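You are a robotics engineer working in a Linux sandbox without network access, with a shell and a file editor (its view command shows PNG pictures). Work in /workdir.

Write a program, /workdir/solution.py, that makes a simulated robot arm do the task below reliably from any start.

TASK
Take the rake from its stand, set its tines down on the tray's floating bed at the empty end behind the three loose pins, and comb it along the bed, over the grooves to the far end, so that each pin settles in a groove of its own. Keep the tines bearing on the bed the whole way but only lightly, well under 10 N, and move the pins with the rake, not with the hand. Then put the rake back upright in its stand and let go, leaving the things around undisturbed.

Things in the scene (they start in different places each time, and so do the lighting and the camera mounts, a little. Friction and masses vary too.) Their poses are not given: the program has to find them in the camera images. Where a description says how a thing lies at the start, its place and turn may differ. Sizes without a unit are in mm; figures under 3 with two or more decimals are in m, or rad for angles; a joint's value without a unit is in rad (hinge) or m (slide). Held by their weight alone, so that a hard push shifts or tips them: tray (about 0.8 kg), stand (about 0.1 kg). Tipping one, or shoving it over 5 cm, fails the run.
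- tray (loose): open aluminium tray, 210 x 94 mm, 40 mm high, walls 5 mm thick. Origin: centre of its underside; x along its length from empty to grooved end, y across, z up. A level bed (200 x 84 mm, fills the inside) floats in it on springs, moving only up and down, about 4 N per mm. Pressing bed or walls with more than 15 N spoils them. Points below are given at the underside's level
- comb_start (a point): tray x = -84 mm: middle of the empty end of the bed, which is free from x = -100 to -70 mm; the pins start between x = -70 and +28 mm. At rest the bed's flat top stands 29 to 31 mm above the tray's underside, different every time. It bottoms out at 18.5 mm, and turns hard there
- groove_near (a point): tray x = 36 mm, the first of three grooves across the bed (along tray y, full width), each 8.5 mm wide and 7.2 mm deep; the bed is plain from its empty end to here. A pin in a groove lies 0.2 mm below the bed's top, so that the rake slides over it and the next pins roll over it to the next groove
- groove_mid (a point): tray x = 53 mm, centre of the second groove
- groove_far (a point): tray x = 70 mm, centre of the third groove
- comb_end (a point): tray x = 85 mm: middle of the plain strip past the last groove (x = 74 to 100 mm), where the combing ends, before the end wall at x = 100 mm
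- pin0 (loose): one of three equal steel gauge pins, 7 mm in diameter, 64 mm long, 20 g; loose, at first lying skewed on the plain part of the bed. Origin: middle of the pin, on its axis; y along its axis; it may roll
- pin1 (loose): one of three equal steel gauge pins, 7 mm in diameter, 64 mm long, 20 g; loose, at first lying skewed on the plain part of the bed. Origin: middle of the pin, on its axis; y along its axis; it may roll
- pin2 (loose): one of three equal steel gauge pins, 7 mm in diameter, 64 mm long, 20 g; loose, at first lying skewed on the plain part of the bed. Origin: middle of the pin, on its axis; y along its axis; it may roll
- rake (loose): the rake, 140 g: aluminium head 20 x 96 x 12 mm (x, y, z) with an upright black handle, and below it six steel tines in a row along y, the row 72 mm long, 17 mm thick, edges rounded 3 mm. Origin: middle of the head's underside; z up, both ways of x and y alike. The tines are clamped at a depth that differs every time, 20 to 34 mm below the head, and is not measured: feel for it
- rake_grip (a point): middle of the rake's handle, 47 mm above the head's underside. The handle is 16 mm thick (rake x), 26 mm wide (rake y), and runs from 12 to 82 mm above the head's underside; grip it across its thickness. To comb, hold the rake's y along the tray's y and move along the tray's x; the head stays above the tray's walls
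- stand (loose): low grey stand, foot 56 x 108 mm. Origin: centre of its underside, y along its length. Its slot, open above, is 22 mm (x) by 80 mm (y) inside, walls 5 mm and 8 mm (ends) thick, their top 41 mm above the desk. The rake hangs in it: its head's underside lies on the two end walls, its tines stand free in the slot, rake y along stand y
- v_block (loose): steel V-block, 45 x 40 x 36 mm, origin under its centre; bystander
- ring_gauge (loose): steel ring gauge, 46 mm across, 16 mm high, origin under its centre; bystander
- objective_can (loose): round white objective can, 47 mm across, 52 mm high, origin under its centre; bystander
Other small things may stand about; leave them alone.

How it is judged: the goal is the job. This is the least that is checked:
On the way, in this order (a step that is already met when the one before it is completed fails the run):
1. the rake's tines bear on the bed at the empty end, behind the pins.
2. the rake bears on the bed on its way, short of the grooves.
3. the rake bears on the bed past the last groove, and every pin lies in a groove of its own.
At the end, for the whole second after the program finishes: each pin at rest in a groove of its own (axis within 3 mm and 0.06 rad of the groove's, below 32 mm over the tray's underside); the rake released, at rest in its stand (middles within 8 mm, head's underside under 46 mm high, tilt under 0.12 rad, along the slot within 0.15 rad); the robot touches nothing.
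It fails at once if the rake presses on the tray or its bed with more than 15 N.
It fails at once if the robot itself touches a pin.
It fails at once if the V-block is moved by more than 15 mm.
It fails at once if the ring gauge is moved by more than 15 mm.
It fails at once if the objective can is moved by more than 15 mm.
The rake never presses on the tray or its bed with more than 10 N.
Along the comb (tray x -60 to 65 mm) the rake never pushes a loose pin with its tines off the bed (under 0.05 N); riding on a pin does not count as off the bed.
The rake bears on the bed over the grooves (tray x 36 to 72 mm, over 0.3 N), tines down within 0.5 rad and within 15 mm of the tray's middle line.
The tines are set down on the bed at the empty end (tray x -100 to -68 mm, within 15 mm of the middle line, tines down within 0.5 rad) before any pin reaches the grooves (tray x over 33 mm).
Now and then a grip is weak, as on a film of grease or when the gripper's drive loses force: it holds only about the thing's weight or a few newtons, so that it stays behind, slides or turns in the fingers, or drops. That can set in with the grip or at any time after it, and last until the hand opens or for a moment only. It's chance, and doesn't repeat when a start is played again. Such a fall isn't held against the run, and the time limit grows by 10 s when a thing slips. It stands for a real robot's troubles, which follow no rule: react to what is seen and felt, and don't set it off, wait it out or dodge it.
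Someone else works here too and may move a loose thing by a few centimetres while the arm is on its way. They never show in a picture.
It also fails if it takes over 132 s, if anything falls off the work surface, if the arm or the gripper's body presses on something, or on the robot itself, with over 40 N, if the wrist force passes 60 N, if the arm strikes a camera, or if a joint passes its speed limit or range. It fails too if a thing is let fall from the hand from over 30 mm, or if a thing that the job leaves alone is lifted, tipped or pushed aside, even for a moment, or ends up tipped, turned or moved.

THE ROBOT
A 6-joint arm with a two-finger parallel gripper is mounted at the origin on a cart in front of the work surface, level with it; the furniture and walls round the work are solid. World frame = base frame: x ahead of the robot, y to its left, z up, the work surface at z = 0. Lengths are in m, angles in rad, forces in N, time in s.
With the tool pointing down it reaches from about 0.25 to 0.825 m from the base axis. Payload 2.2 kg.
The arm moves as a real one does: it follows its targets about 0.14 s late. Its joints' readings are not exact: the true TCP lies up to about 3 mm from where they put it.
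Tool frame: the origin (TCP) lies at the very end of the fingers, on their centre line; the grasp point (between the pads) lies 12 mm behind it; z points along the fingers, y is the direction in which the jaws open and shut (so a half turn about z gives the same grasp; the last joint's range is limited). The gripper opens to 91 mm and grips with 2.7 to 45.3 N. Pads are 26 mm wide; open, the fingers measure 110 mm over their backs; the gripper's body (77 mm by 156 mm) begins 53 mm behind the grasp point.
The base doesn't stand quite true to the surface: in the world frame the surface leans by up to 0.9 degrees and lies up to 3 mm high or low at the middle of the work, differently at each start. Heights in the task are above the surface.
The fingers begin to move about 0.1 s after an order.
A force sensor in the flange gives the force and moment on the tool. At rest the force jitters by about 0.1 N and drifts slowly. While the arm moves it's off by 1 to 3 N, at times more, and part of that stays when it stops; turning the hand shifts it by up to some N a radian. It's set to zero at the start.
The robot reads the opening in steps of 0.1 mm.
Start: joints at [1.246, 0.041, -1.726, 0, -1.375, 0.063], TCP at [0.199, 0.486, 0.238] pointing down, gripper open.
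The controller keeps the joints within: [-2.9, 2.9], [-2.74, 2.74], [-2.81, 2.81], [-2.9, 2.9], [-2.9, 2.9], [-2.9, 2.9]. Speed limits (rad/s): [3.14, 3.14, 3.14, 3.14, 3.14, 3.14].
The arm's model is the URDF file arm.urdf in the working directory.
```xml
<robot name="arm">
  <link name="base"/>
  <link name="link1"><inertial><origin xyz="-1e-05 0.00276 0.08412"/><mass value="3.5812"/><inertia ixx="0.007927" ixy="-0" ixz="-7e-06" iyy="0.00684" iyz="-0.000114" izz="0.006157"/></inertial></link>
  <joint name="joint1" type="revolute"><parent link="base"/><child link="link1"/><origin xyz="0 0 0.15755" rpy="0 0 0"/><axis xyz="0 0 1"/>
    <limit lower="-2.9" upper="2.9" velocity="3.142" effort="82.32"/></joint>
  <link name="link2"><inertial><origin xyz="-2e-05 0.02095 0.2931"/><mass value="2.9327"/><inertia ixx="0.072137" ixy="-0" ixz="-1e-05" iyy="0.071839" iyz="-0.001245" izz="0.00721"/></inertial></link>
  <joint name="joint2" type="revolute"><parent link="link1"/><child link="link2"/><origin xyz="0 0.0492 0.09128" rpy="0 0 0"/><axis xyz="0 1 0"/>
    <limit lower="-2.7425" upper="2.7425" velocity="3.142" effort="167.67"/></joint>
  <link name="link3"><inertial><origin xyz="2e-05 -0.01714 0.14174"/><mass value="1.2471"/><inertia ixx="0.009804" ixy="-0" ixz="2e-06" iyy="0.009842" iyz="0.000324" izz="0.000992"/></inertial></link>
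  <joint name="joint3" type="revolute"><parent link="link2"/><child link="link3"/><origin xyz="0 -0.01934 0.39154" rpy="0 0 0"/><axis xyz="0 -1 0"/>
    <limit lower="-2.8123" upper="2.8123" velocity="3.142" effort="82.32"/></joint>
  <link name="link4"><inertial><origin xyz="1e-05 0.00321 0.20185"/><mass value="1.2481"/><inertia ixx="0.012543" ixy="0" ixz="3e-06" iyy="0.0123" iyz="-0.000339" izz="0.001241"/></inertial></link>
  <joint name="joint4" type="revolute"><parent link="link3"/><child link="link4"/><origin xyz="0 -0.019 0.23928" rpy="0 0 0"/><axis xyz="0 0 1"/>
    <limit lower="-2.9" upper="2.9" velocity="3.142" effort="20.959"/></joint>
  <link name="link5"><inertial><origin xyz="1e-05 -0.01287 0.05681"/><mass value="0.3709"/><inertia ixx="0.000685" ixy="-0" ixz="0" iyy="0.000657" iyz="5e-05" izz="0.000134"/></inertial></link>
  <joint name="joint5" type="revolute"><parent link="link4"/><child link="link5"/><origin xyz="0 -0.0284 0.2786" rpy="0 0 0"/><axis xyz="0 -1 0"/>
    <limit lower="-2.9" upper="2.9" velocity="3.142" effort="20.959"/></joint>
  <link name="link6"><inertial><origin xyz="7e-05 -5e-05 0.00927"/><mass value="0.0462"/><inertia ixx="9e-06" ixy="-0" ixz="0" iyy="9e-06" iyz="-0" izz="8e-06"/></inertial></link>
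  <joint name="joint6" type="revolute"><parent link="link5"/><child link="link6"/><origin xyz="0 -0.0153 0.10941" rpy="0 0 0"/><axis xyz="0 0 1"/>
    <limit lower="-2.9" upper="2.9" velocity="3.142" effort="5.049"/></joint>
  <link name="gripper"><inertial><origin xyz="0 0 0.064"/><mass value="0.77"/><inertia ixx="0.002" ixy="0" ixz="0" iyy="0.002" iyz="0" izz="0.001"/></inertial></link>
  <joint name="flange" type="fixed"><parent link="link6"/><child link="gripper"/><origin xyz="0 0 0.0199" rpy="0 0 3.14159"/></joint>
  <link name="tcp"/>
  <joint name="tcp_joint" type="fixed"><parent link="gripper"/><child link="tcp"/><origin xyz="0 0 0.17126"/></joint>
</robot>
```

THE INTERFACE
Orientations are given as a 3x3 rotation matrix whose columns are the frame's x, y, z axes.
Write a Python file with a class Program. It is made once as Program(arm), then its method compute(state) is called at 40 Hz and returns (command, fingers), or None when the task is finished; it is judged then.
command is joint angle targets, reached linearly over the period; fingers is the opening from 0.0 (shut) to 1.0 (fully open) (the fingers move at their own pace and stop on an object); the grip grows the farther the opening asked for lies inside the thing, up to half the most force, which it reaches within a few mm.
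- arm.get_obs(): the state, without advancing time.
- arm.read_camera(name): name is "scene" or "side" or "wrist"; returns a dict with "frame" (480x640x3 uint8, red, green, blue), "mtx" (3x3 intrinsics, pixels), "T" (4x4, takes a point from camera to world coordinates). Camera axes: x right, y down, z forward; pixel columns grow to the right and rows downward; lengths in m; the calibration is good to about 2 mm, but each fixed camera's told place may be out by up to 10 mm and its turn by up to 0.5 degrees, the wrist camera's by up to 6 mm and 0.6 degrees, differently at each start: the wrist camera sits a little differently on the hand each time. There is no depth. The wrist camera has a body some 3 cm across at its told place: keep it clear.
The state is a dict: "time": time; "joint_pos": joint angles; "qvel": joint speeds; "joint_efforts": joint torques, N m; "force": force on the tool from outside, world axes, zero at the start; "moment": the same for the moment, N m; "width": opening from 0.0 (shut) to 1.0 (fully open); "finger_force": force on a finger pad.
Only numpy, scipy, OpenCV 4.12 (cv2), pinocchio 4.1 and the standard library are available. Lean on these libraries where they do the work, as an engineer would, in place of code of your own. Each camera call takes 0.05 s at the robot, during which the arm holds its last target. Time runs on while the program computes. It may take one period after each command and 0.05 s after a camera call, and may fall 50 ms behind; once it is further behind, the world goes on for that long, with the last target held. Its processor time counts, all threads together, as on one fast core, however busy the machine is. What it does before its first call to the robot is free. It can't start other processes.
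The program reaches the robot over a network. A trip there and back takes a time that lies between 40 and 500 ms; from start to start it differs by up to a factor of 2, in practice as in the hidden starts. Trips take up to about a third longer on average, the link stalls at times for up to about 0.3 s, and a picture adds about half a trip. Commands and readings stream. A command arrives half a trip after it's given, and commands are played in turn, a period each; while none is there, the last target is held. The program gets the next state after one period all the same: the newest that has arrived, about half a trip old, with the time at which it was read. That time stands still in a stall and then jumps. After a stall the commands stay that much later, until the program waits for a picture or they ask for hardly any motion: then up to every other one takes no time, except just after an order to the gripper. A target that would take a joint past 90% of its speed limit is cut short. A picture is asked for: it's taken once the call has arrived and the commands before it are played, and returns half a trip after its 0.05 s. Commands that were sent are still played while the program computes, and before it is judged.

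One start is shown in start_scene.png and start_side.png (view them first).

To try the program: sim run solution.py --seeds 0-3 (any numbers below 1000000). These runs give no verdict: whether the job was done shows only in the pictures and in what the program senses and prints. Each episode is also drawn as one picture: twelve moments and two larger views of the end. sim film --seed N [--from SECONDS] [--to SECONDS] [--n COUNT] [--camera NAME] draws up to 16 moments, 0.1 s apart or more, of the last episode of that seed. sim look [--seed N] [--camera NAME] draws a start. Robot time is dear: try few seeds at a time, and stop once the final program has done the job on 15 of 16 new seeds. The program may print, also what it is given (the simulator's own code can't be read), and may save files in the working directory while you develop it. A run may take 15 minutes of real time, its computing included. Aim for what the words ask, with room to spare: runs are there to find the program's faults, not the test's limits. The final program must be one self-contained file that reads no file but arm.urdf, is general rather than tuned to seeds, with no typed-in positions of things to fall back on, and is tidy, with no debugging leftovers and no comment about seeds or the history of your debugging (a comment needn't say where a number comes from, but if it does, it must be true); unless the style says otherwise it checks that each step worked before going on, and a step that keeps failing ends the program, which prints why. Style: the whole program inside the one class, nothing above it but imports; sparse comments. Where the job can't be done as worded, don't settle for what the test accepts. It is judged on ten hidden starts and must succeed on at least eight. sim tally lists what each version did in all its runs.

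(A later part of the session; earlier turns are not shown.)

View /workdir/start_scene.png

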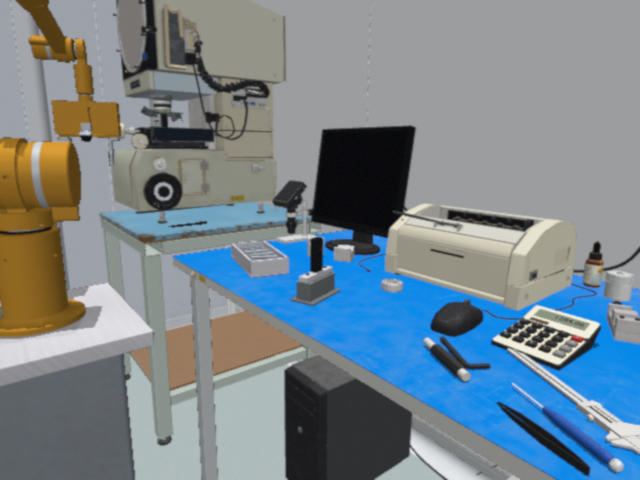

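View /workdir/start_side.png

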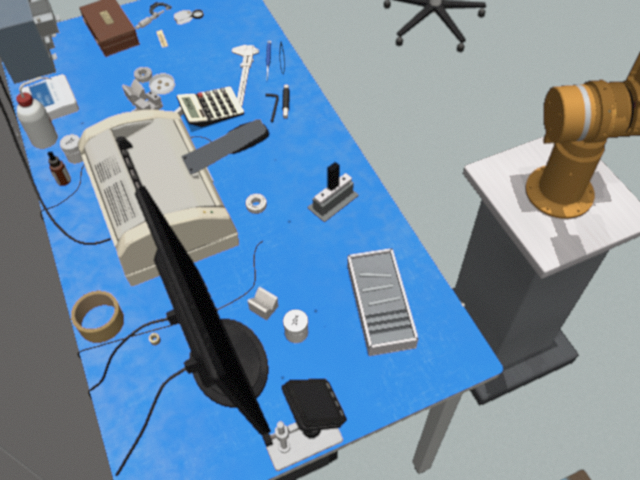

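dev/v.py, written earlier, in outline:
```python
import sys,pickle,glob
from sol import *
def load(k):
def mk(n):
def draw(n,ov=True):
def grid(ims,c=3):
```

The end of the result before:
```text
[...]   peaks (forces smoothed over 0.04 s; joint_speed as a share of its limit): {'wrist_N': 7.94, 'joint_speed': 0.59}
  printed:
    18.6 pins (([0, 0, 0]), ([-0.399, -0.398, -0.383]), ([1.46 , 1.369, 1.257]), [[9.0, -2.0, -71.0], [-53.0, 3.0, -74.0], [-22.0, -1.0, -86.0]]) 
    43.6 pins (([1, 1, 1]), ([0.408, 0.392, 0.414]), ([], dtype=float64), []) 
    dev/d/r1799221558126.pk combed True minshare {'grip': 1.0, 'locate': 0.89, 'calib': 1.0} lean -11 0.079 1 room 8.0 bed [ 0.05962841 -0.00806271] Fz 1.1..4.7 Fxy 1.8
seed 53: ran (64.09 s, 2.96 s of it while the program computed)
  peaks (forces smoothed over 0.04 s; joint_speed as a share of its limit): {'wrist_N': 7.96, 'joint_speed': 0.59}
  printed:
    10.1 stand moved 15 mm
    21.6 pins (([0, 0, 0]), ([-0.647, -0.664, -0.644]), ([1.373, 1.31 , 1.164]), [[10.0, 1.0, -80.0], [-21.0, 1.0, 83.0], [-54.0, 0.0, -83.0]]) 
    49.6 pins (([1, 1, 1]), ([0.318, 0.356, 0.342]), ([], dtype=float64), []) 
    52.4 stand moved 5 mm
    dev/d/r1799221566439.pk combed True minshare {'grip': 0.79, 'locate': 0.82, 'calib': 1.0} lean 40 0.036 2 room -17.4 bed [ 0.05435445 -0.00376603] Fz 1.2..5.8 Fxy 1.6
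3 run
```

```bash
cd /workdir; sim run trial.py --seeds 100-107 2>&1 | grep -v drawn
```

```text
seed 100: ran (127.44 s, 6.6 s of it while the program computed)
  peaks (forces smoothed over 0.04 s; joint_speed as a share of its limit): {'wrist_N': 4.3, 'joint_speed': 0.59}
  printed:
    10.1 stand moved 11 mm
    18.2 pins (([0, 0, 0]), ([-0.656, -0.67 , -0.689]), ([1.293, 1.086, 0.863]), [[-52.0, 1.0, -74.0], [-21.0, -3.0, 83.0], [42.0, 3.0, -8.0]]) 
    19.9 s: the rake has slipped in the fingers
    33.3 s: the tines found no bed
    35.7 pins (([0, 0, 0]), ([-0.641, -0.649, -0.646]), ([1.276, 0.954, 0.804]), [[-52.0, 1.0, -74.0], [-21.0, -3.0, 83.0], [43.0, 3.0, -8.0]]) 
    49.5 s: the tines found no bed
    51.9 pins (([0, 0, 0]), ([-0.655, -0.662, -0.661]), ([1.278, 0.883, 0.862]), [[-52.0, 1.0, -74.0], [43.0, 3.0, -8.0], [-21.0, -3.0, 83.0]]) 
    64.5 s: the grip is giving way
    65.9 regrip 0.875 
    71.2 s: the rake has slipped in the fingers
    73.6 regrip 0.875 
    101.7 pins (([0, 0, 0]), ([-0.647, -0.671, -0.67 ]), ([1.409, 1.104]), [[-51.0, 0.0, -74.0], [23.0, -3.0, -83.0]]) 
    103.3 s: the rake has slipped in the fingers
    110.7 s: the tines found no bed
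    113.0 pins (([0, 0, 0]), ([-0.647, -0.672, -0.662]), ([1.333, 1.174]), [[-51.0, 0.0, -74.0], [23.0, -3.0, -83.0]]) 
    stopped: the rake is back, but not every pin lies in a groove
    dev/d/r1799221739579.pk combed False minshare {'grip': 0.46, 'locate': 0.85, 'calib': 1.0} lean 20 0.045 1 room 8.0 bed None Fz 1.0..5.2 Fxy 4.6
seed 101: ran (61.89 s, 2.83 s of it while the program computed)
  peaks (forces smoothed over 0.04 s; joint_speed as a share of its limit): {'wrist_N': 7.3, 'joint_speed': 0.59}
  printed:
    10.7 stand moved 16 mm
    19.7 pins (([0, 0, 0]), ([-0.768, -0.784, -0.704]), ([1.282, 1.181, 1.131]), [[-54.0, 2.0, 83.0], [-21.0, -2.0, -83.0], [10.0, -4.0, -89.0]]) 
    46.7 pins (([1, 1, 1]), ([0.23 , 0.268, 0.356]), ([], dtype=float64), []) 
    dev/d/r1799221649214.pk combed True minshare {'grip': 1.0, 'locate': 0.84, 'calib': 1.0} lean 0 0.045 1 room 8.0 bed [ 0.06063824 -0.00634318] Fz 1.2..4.9 Fxy 1.6
seed 102: ran (94.01 s, 3.44 s of it while the program computed)
  peaks (forces smoothed over 0.04 s; joint_speed as a share of its limit): {'wrist_N': 9.95, 'joint_speed': 0.6}
  printed:
    10.5 stand moved 23 mm
    20.8 pins (([0, 0, 0]), ([-0.81 , -0.842, -0.817]), ([1.539, 1.461, 1.347]), [[-52.0, 0.0, -89.0], [11.0, 0.0, -71.0], [-20.0, -4.0, 83.0]]) 
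    51.2 s: the rake has slipped in the fingers
    51.2 pins (([1, 1, 1]), ([0.17 , 0.136, 0.16 ]), ([], dtype=float64), []) 
    59.1 s: the tines missed the slot
    64.7 s: the tines missed the slot
    70.2 s: the tines missed the slot
    75.7 s: the tines missed the slot
    81.2 s: the tines missed the slot
    86.7 s: the tines missed the slot
    92.3 s: the tines missed the slot
    stopped: too many steps failed
    dev/d/r1799221677225.pk combed True minshare {'grip': 0.71, 'locate': 0.01, 'calib': 1.0} lean 0 0.045 1 room 8.0 bed [ 0.05170093 -0.00025517] Fz 1.3..4.1 Fxy 1.4
seed 103: ran (58.4 s, 2.88 s of it while the program computed)
  peaks (forces smoothed over 0.04 s; joint_speed as a share of its limit): {'wrist_N': 9.11, 'joint_speed': 0.56}
  printed:
    9.8 stand moved 7 mm
    18.8 pins (([0, 0, 0]), ([-0.361, -0.725, -0.622]), ([1.343, 1.167, 1.   ]), [[-53.0, -2.0, -83.0], [-22.0, 0.0, -80.0], [9.0, 3.0, 74.0]]) 
    44.8 pins (([1, 1, 1]), ([0.489, 0.143, 0.17 ]), ([], dtype=float64), []) 
    dev/d/r1799221644081.pk combed True minshare {'grip': 1.0, 'locate': 0.76, 'calib': 1.0} lean 0 0.045 1 room 8.0 bed [ 0.05754402 -0.00692136] Fz 1.3..4.7 Fxy 1.5
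seed 104: ran (57.21 s, 2.83 s of it while the program computed)
  peaks (forces smoothed over 0.04 s; joint_speed as a share of its limit): {'wrist_N': 7.13, 'joint_speed': 0.6}
  printed:
    10.0 stand moved 18 mm
    19.3 pins (([0, 0, 0]), ([-0.526, -0.553, -0.577]), ([1.36 , 1.287, 1.277]), [[10.0, 2.0, 89.0], [-21.0, 1.0, -89.0], [-53.0, 2.0, 86.0]]) 
    43.3 pins (([1, 1, 1]), ([0.179, 0.19 , 0.189]), ([], dtype=float64), []) 
    dev/d/r1799221705700.pk combed True minshare {'grip': 1.0, 'locate': 0.74, 'calib': 1.0} lean 0 0.045 1 room 8.0 bed [ 0.06194221 -0.00605434] Fz 1.1..4.5 Fxy 1.4
seed 105: ran (54.54 s, 2.97 s of it while the program computed)
  peaks (forces smoothed over 0.04 s; joint_speed as a share of its limit): {'wrist_N': 8.04, 'joint_speed': 0.59}
  printed:
    9.5 stand moved 16 mm
    17.3 pins (([0, 0, 0]), ([-0.659, -0.646, -0.654]), ([1.153, 0.868, 0.814]), [[-53.0, -3.0, -89.0], [9.0, -2.0, -89.0], [-21.0, -5.0, -83.0]]) 
    42.7 pins (([1, 1, 1]), ([0.116, 0.128, 0.107]), ([], dtype=float64), []) 
    dev/d/r1799221714004.pk combed True minshare {'grip': 0.95, 'locate': 0.9, 'calib': 1.0} lean 0 0.045 1 room 8.0 bed [ 0.05713395 -0.00854638] Fz 1.3..4.6 Fxy 1.5
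seed 106: ran (124.6 s, 4.44 s of it while the program computed)
  peaks (forces smoothed over 0.04 s; joint_speed as a share of its limit): {'wrist_N': 2.94, 'joint_speed': 0.59}
  printed:
    10.2 stand moved 10 mm
    20.3 s: the rake has slipped in the fingers
    20.3 pins (([0, 0, 0]), ([-0.731, -0.683, -0.768]), ([1.181, 0.96 , 0.789]), [[-52.0, -3.0, 77.0], [11.0, -2.0, 71.0], [-22.0, -3.0, 74.0]]) 
    37.1 s: the tines found no bed
    39.6 pins (([0, 0, 0]), ([-0.633, -0.579, -0.625]), ([1.02, 0.87, 0.68]), [[-52.0, -3.0, 77.0], [11.0, -2.0, 71.0], [-22.0, -3.0, 74.0]]) 
    54.3 s: the tines found no bed
    56.7 pins (([0, 0, 0]), ([-0.628, -0.579, -0.624]), ([0.899, 0.802]), [[-52.0, -4.0, 77.0], [11.0, -2.0, 71.0]]) 
    72.3 s: the tines found no bed
    74.8 pins (([0, 0, 0]), ([-0.626, -0.577, -0.618]), ([0.819, 0.749]), [[-52.0, -4.0, 77.0], [11.0, -2.0, 71.0]]) 
    90.2 s: the tines found no bed
    92.7 pins (([0, 0, 0]), ([-0.63 , -0.575, -0.618]), ([0.752, 0.711]), [[-52.0, -4.0, 77.0], [11.0, -2.0, 71.0]]) 
    108.2 s: the tines found no bed
    stopped: the rake is back, but not every pin lies in a groove
    dev/d/r1799221780859.pk combed False minshare {'grip': 0.7, 'locate': 0.67, 'calib': 1.0} lean 40 0.036 1 room 8.0 bed None 
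seed 107: ran (59.92 s, 3.05 s of it while the program computed)
  peaks (forces smoothed over 0.04 s; joint_speed as a share of its limit): {'wrist_N': 8.18, 'joint_speed': 0.59}
  printed:
    10.4 stand moved 11 mm
    19.3 pins (([0, 0, 0]), ([-0.791, -0.807, -0.8  ]), ([1.291, 1.249, 1.124]), [[-53.0, -3.0, -71.0], [9.0, -3.0, -71.0], [-22.0, 3.0, 80.0]]) 
    46.2 pins (([1, 1, 1]), ([0.258, 0.275, 0.28 ]), ([], dtype=float64), []) 
    dev/d/r1799221766929.pk combed True minshare {'grip': 1.0, 'locate': 0.78, 'calib': 1.0} lean 0 0.045 1 room 8.0 bed [ 0.05251448 -0.01057714] Fz 1.2..4.6 Fxy 1.3
8 run
```

```bash
cd /workdir; cat > dev/s.py <<'E'
from v import *
k=sys.argv[1];N,L=load(k);t0,t1=map(float,sys.argv[2:4]);G=[n for n in N if n['tag'] in('grip','regrip','find') and t0<n['t']<t1]
for n in G:
    p,v=mk(n);H=n['T']@np.linalg.inv(n['eye']);R=n['scene']['rake'];print(n['tag'],round(n['t'],1),n['info'],'rake z %.1f'%(R[2,3]*1e3),pin.rpy.matrixToRpy(R[:3,:3]),'tcp z %.1f'%(H[2,3]*1e3))
cv2.imwrite(sys.argv[4]+'a.png',grid([draw(n)[90:480,180:500] for n in G[:12]],6));curves(L,sys.argv[4]+'b.png',t0,t1)
E
python dev/s.py 739579 13 112 /tmp/1; echo; python dev/s.py 677225 45 66 /tmp/2; echo;  python dev/s.py 780859 13 60 /tmp/3
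```

View /tmp/1a.png

View /tmp/1b.png

View /tmp/2a.png

View /tmp/3a.png

View /tmp/3b.png

```text
grip 15.7 (0.46153846153846156, array([ 0.001 ,  0.0007, -0.0001,  0.0114, -0.0002, -0.0019])) rake z 78.6 [0.0044 0.0042 1.5653] tcp z 112.4
grip 18.2 (0.8571428571428571, array([ 0.0001,  0.0004, -0.001 ,  0.001 ,  0.0002,  0.0001])) rake z 99.0 [ 0.0028 -0.0005  1.2488] tcp z 133.8
grip 19.9 (0.8095238095238095, array([-0.0007,  0.0022, -0.0224,  0.0162,  0.0004, -0.    ])) rake z 60.3 [0.0254 0.0103 1.2502] tcp z 117.4
grip 34.4 (0.7777777777777778, array([-0.    , -0.0003,  0.0017, -0.0156,  0.0004, -0.0002])) rake z 86.4 [-0.0128  0.0012  1.2483] tcp z 142.0
grip 35.7 (0.7647058823529411, array([-0.    , -0.0004,  0.0021, -0.0111,  0.0002, -0.    ])) rake z 99.9 [-0.007  -0.0012  1.2512] tcp z 153.3
grip 37.4 (0.75, array([-0.0001, -0.0003,  0.0022, -0.0088,  0.0003,  0.0006])) rake z 89.1 [-0.0065  0.0054  1.2495] tcp z 140.2
grip 50.5 (0.9333333333333333, array([ 0.    , -0.0008,  0.0032, -0.0286, -0.0001,  0.0011])) rake z 87.9 [-0.0275  0.0009  1.2479] tcp z 135.7
grip 51.9 (0.9333333333333333, array([ 0.    , -0.0003,  0.0015,  0.0029,  0.0003,  0.0009])) rake z 99.8 [ 0.0034 -0.0015  1.2472] tcp z 145.9
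grip 53.6 (0.9333333333333333, array([0.    , 0.0001, 0.0003, 0.0034, 0.0003, 0.0005])) rake z 86.7 [0.0039 0.0044 1.249 ] tcp z 132.6
grip 64.7 (0.9285714285714286, array([-0.0001, -0.0001,  0.0007,  0.0025,  0.0004,  0.0007])) rake z 45.2 [0.0009 0.001  1.2488] tcp z 90.4
regrip 65.9 0.875 rake z 53.2 [0.0069 0.0162 1.2398] tcp z 89.1
grip 71.2 (0.8571428571428571, array([ 0.0008,  0.0029, -0.0441,  0.0466, -0.0002,  0.0004])) rake z 28.6 [0.0469 0.0007 1.248 ] tcp z 106.4
grip 72.3 (0.8571428571428571, array([ 0.    , -0.    ,  0.0001,  0.0003, -0.    ,  0.0003])) rake z 29.9 [0.0457 0.0004 1.2484] tcp z 107.6
regrip 73.6 0.875 rake z 52.9 [0.0079 0.0133 1.2377] tcp z 107.7
grip 76.1 (0.6363636363636364, array([ 0.0009,  0.0002,  0.0014,  0.006 , -0.0002, -0.0019])) rake z 74.6 [0.0077 0.0012 1.236 ] tcp z 106.9
grip 77.9 (0.5384615384615384, array([ 0.0003, -0.0003,  0.001 ,  0.0003,  0.    ,  0.    ])) rake z 87.7 [-0.0025 -0.0025  1.2489] tcp z 119.1
grip 98.8 (0.9230769230769231, array([-0.0002,  0.0004, -0.0012,  0.0008,  0.0002,  0.0011])) rake z 76.3 [ 0.0009  0.0013 -0.2002] tcp z 108.9
grip 101.7 (0.7692307692307693, array([ 0.0001,  0.    ,  0.0001,  0.0003,  0.0001, -0.0003])) rake z 101.9 [-0.0019  0.0001  1.2496] tcp z 134.4
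grip 103.3 (0.8181818181818182, array([-0.0004,  0.0029, -0.0297,  0.0301,  0.0003, -0.0002])) rake z 52.9 [0.0366 0.0021 1.2458] tcp z 115.1
grip 111.6 (0.8095238095238095, array([-0.    , -0.0002,  0.0011, -0.0072,  0.0001,  0.0003])) rake z 85.8 [-0.0051  0.0035  1.2481] tcp z 147.1

grip 49.6 (0.7058823529411765, array([ 0.0003, -0.0004,  0.0012, -0.0034, -0.    , -0.0001])) rake z 72.4 [-0.0008 -0.0092  1.4347] tcp z 105.6
grip 51.2 (0.9, array([-0.0002,  0.0009, -0.0003,  0.078 ,  0.0005, -0.0004])) rake z 98.4 [ 0.0778 -0.0091  1.4345] tcp z 131.9
grip 55.2 (0.9, array([ 0.    , -0.0003,  0.0009,  0.004 ,  0.0006, -0.0004])) rake z 90.0 [ 0.0033 -0.005   1.7597] tcp z 122.7
grip 59.9 (0.9, array([ 0.    ,  0.0001,  0.0007,  0.007 ,  0.0004, -0.0004])) rake z 84.3 [ 0.0061 -0.0019  1.7613] tcp z 116.4
grip 61.0 (0.9, array([ 0.    ,  0.    ,  0.0005,  0.0044,  0.0004, -0.0004])) rake z 89.7 [0.0065 0.0019 1.7651] tcp z 121.3
grip 65.5 (0.9, array([-0.    , -0.0002,  0.0004,  0.0017,  0.0004, -0.0007])) rake z 84.5 [ 0.0014 -0.0012  1.7438] tcp z 115.7

grip 17.0 (0.7, array([ 0.0002,  0.0007, -0.0016, -0.0161,  0.0002,  0.0008])) rake z 76.4 [-0.0161 -0.0086  1.7271] tcp z 104.9
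grip 20.3 (0.8181818181818182, array([-0.0009, -0.0026, -0.0427, -0.0222,  0.0001, -0.    ])) rake z 58.1 [-0.031  -0.0092  1.5505] tcp z 129.2
grip 22.5 (0.8076923076923077, array([ 0.0008, -0.0003,  0.0001, -0.0135, -0.0003,  0.0004])) rake z 83.6 [-0.014   0.0028  1.5491] tcp z 154.3
grip 38.0 (0.8148148148148148, array([ 0.0001, -0.0001,  0.0001, -0.0021, -0.    ,  0.0001])) rake z 84.8 [-0.0056 -0.0027  1.5483] tcp z 155.3
grip 39.6 (0.8214285714285714, array([ 0.0005,  0.    ,  0.0002, -0.0024, -0.0002,  0.0005])) rake z 104.1 [-0.014  -0.0038  1.5513] tcp z 174.5
grip 41.3 (0.8148148148148148, array([-0.0005, -0.0001,  0.0001,  0.0007,  0.0001, -0.0002])) rake z 81.7 [ 0.0074 -0.0005  1.5487] tcp z 151.9
grip 55.3 (0.8148148148148148, array([ 0.    ,  0.    , -0.    ,  0.0005,  0.    , -0.0002])) rake z 84.6 [-0.0024 -0.0047  1.5496] tcp z 154.8
grip 56.7 (0.8148148148148148, array([ 0.0001, -0.    , -0.0004, -0.0008, -0.0001,  0.0003])) rake z 103.1 [-0.0104 -0.0056  1.5497] tcp z 173.8
grip 58.5 (0.8148148148148148, array([-0.0001,  0.    ,  0.0001,  0.0011,  0.    , -0.    ])) rake z 82.1 [ 0.0068 -0.0024  1.5495] tcp z 152.6
```

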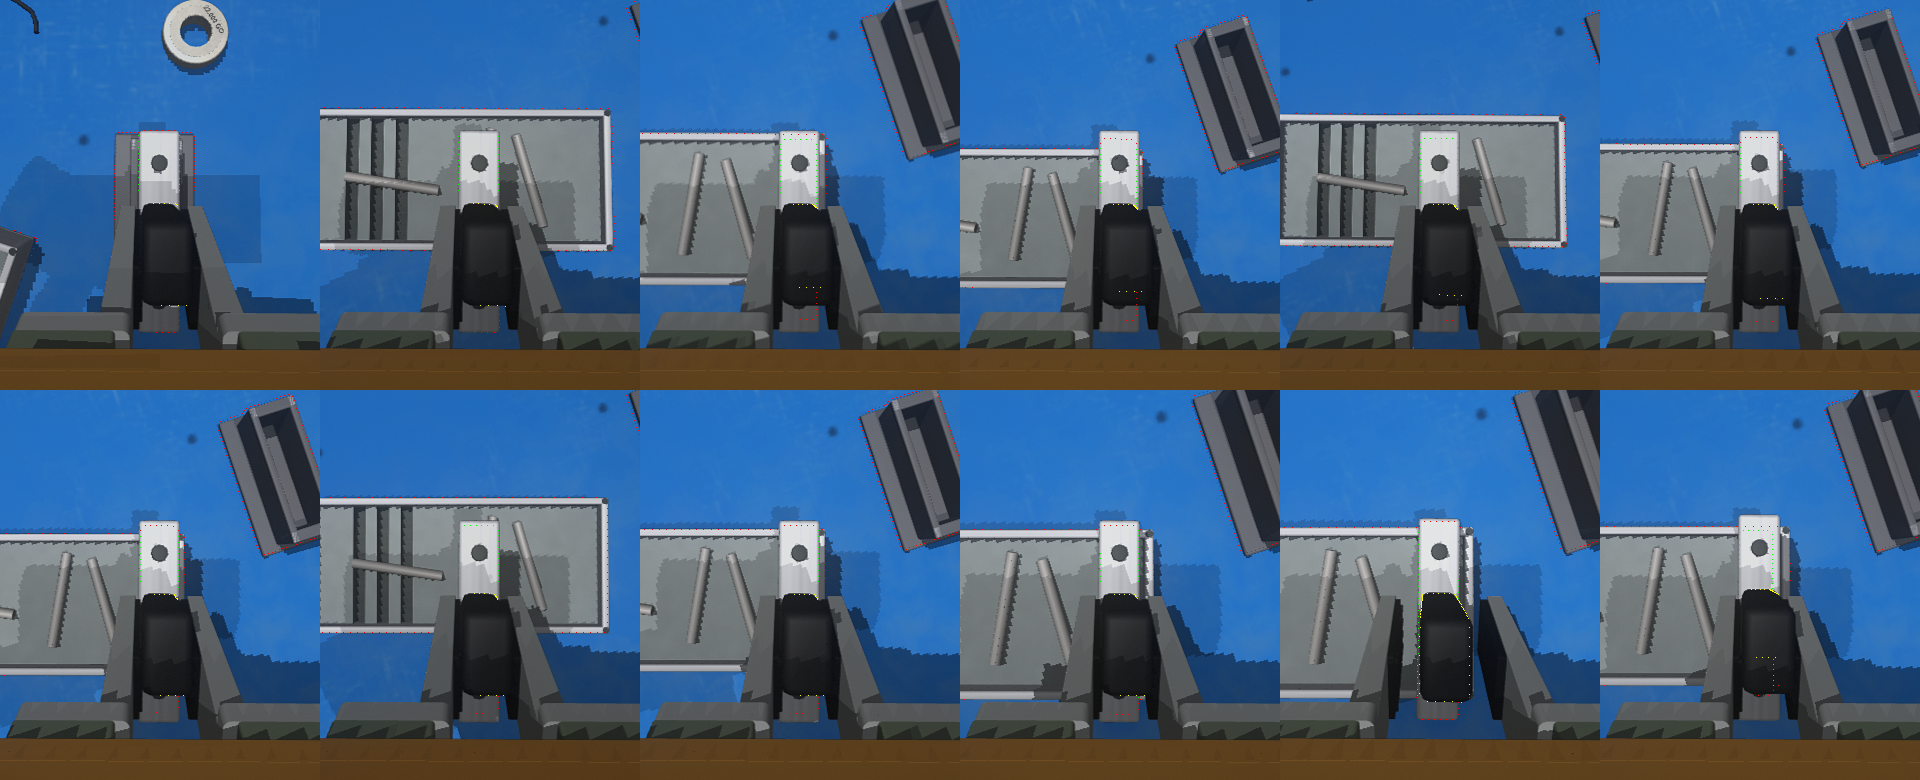

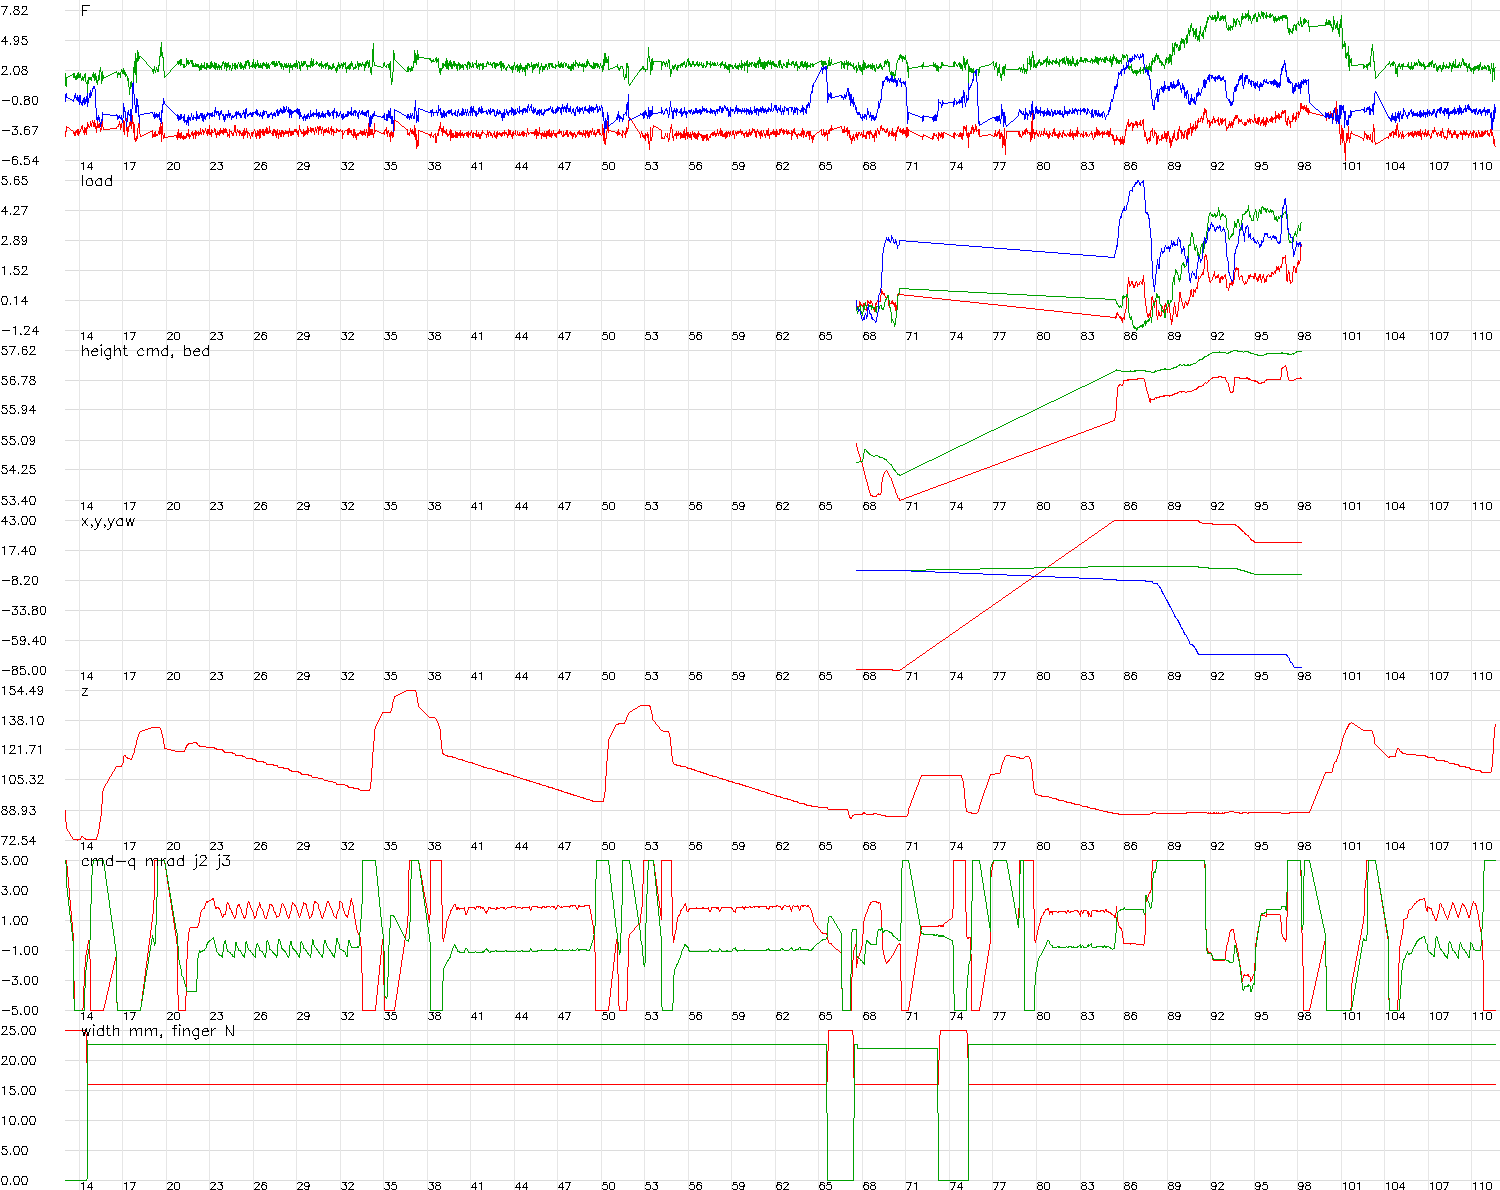

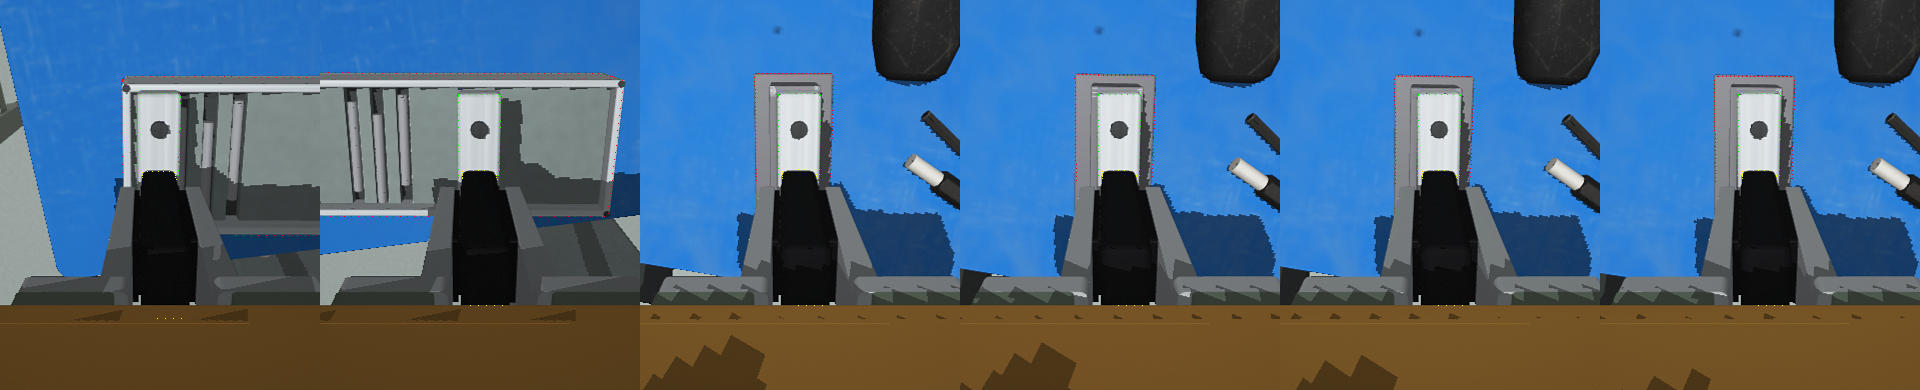

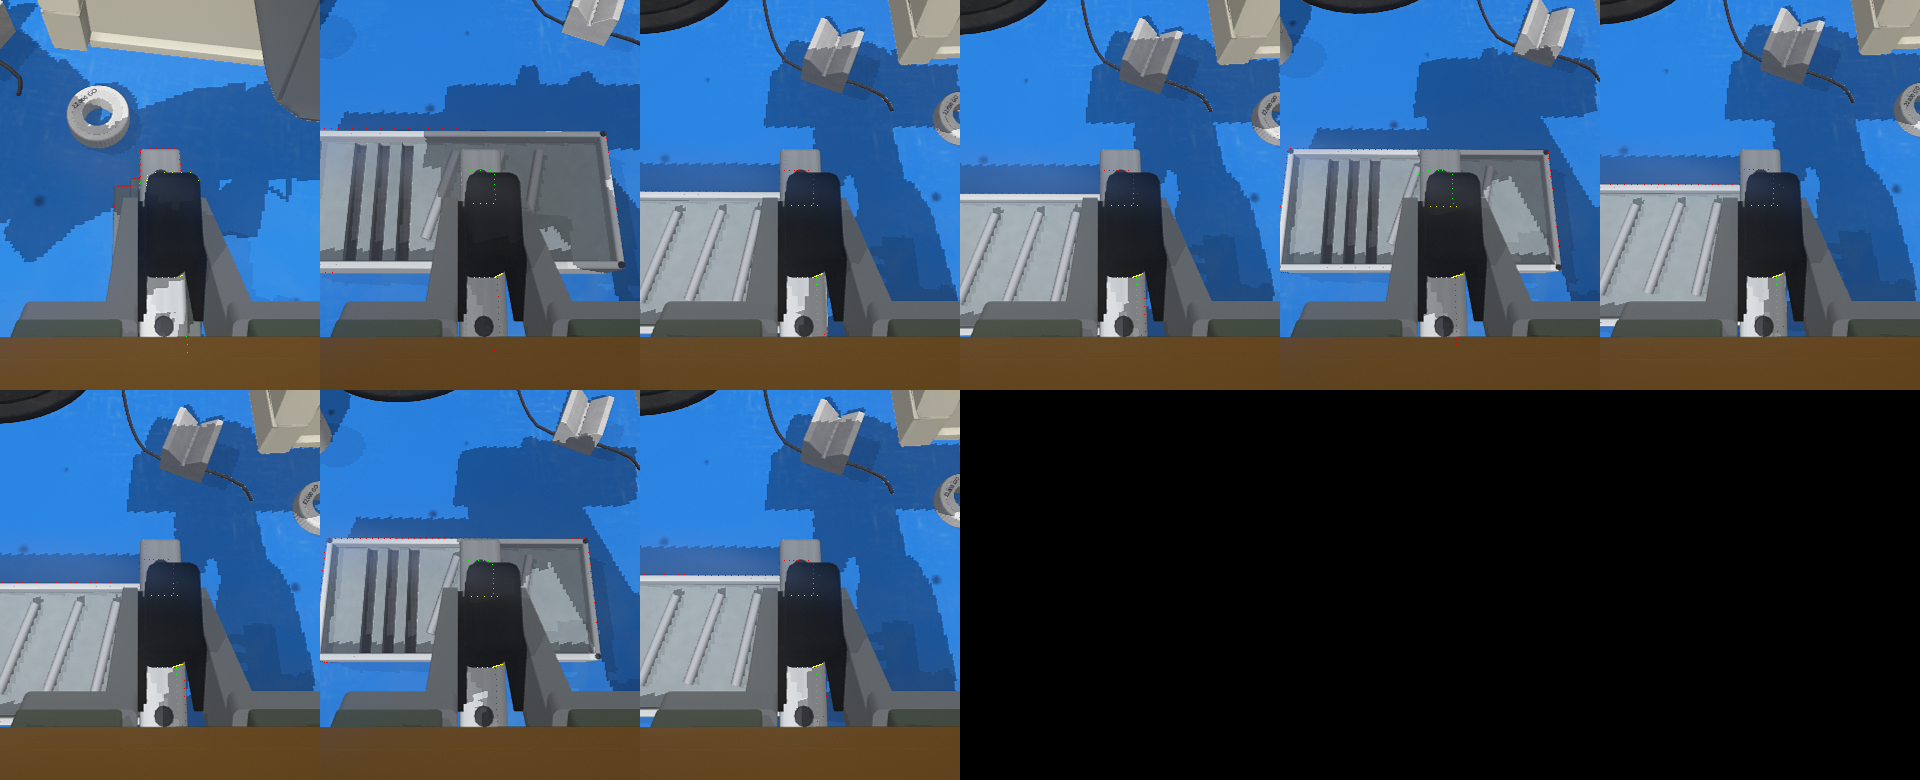

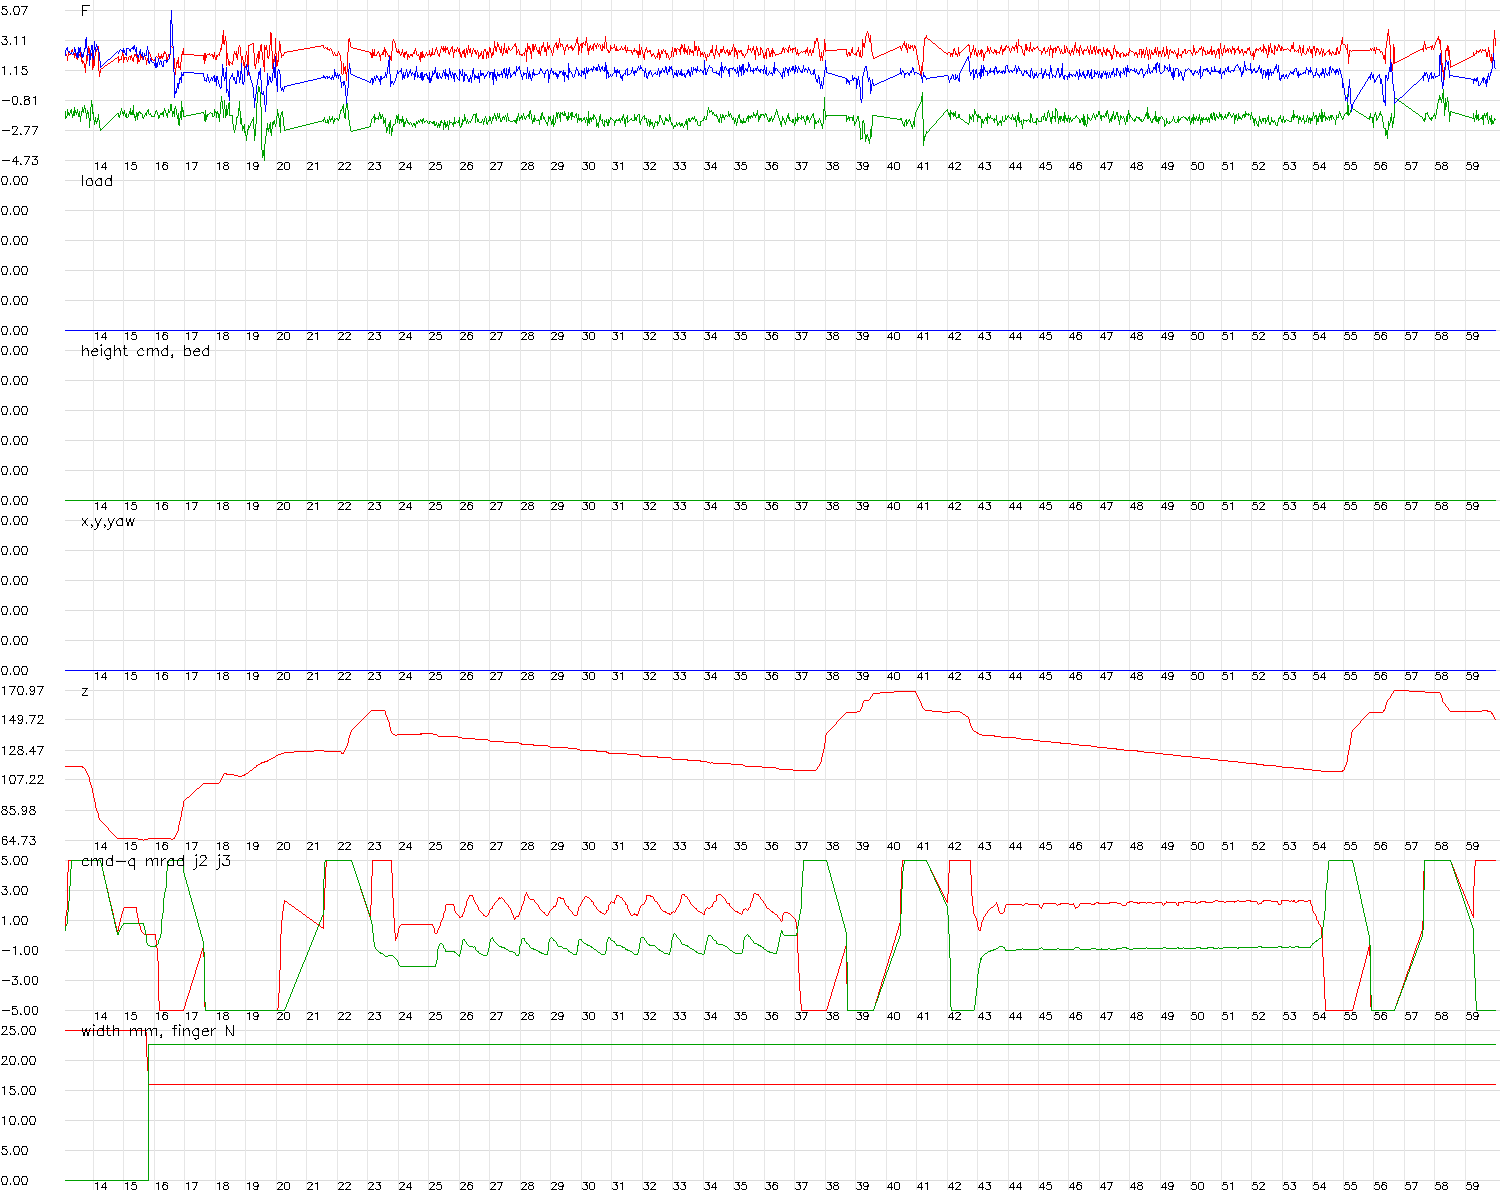

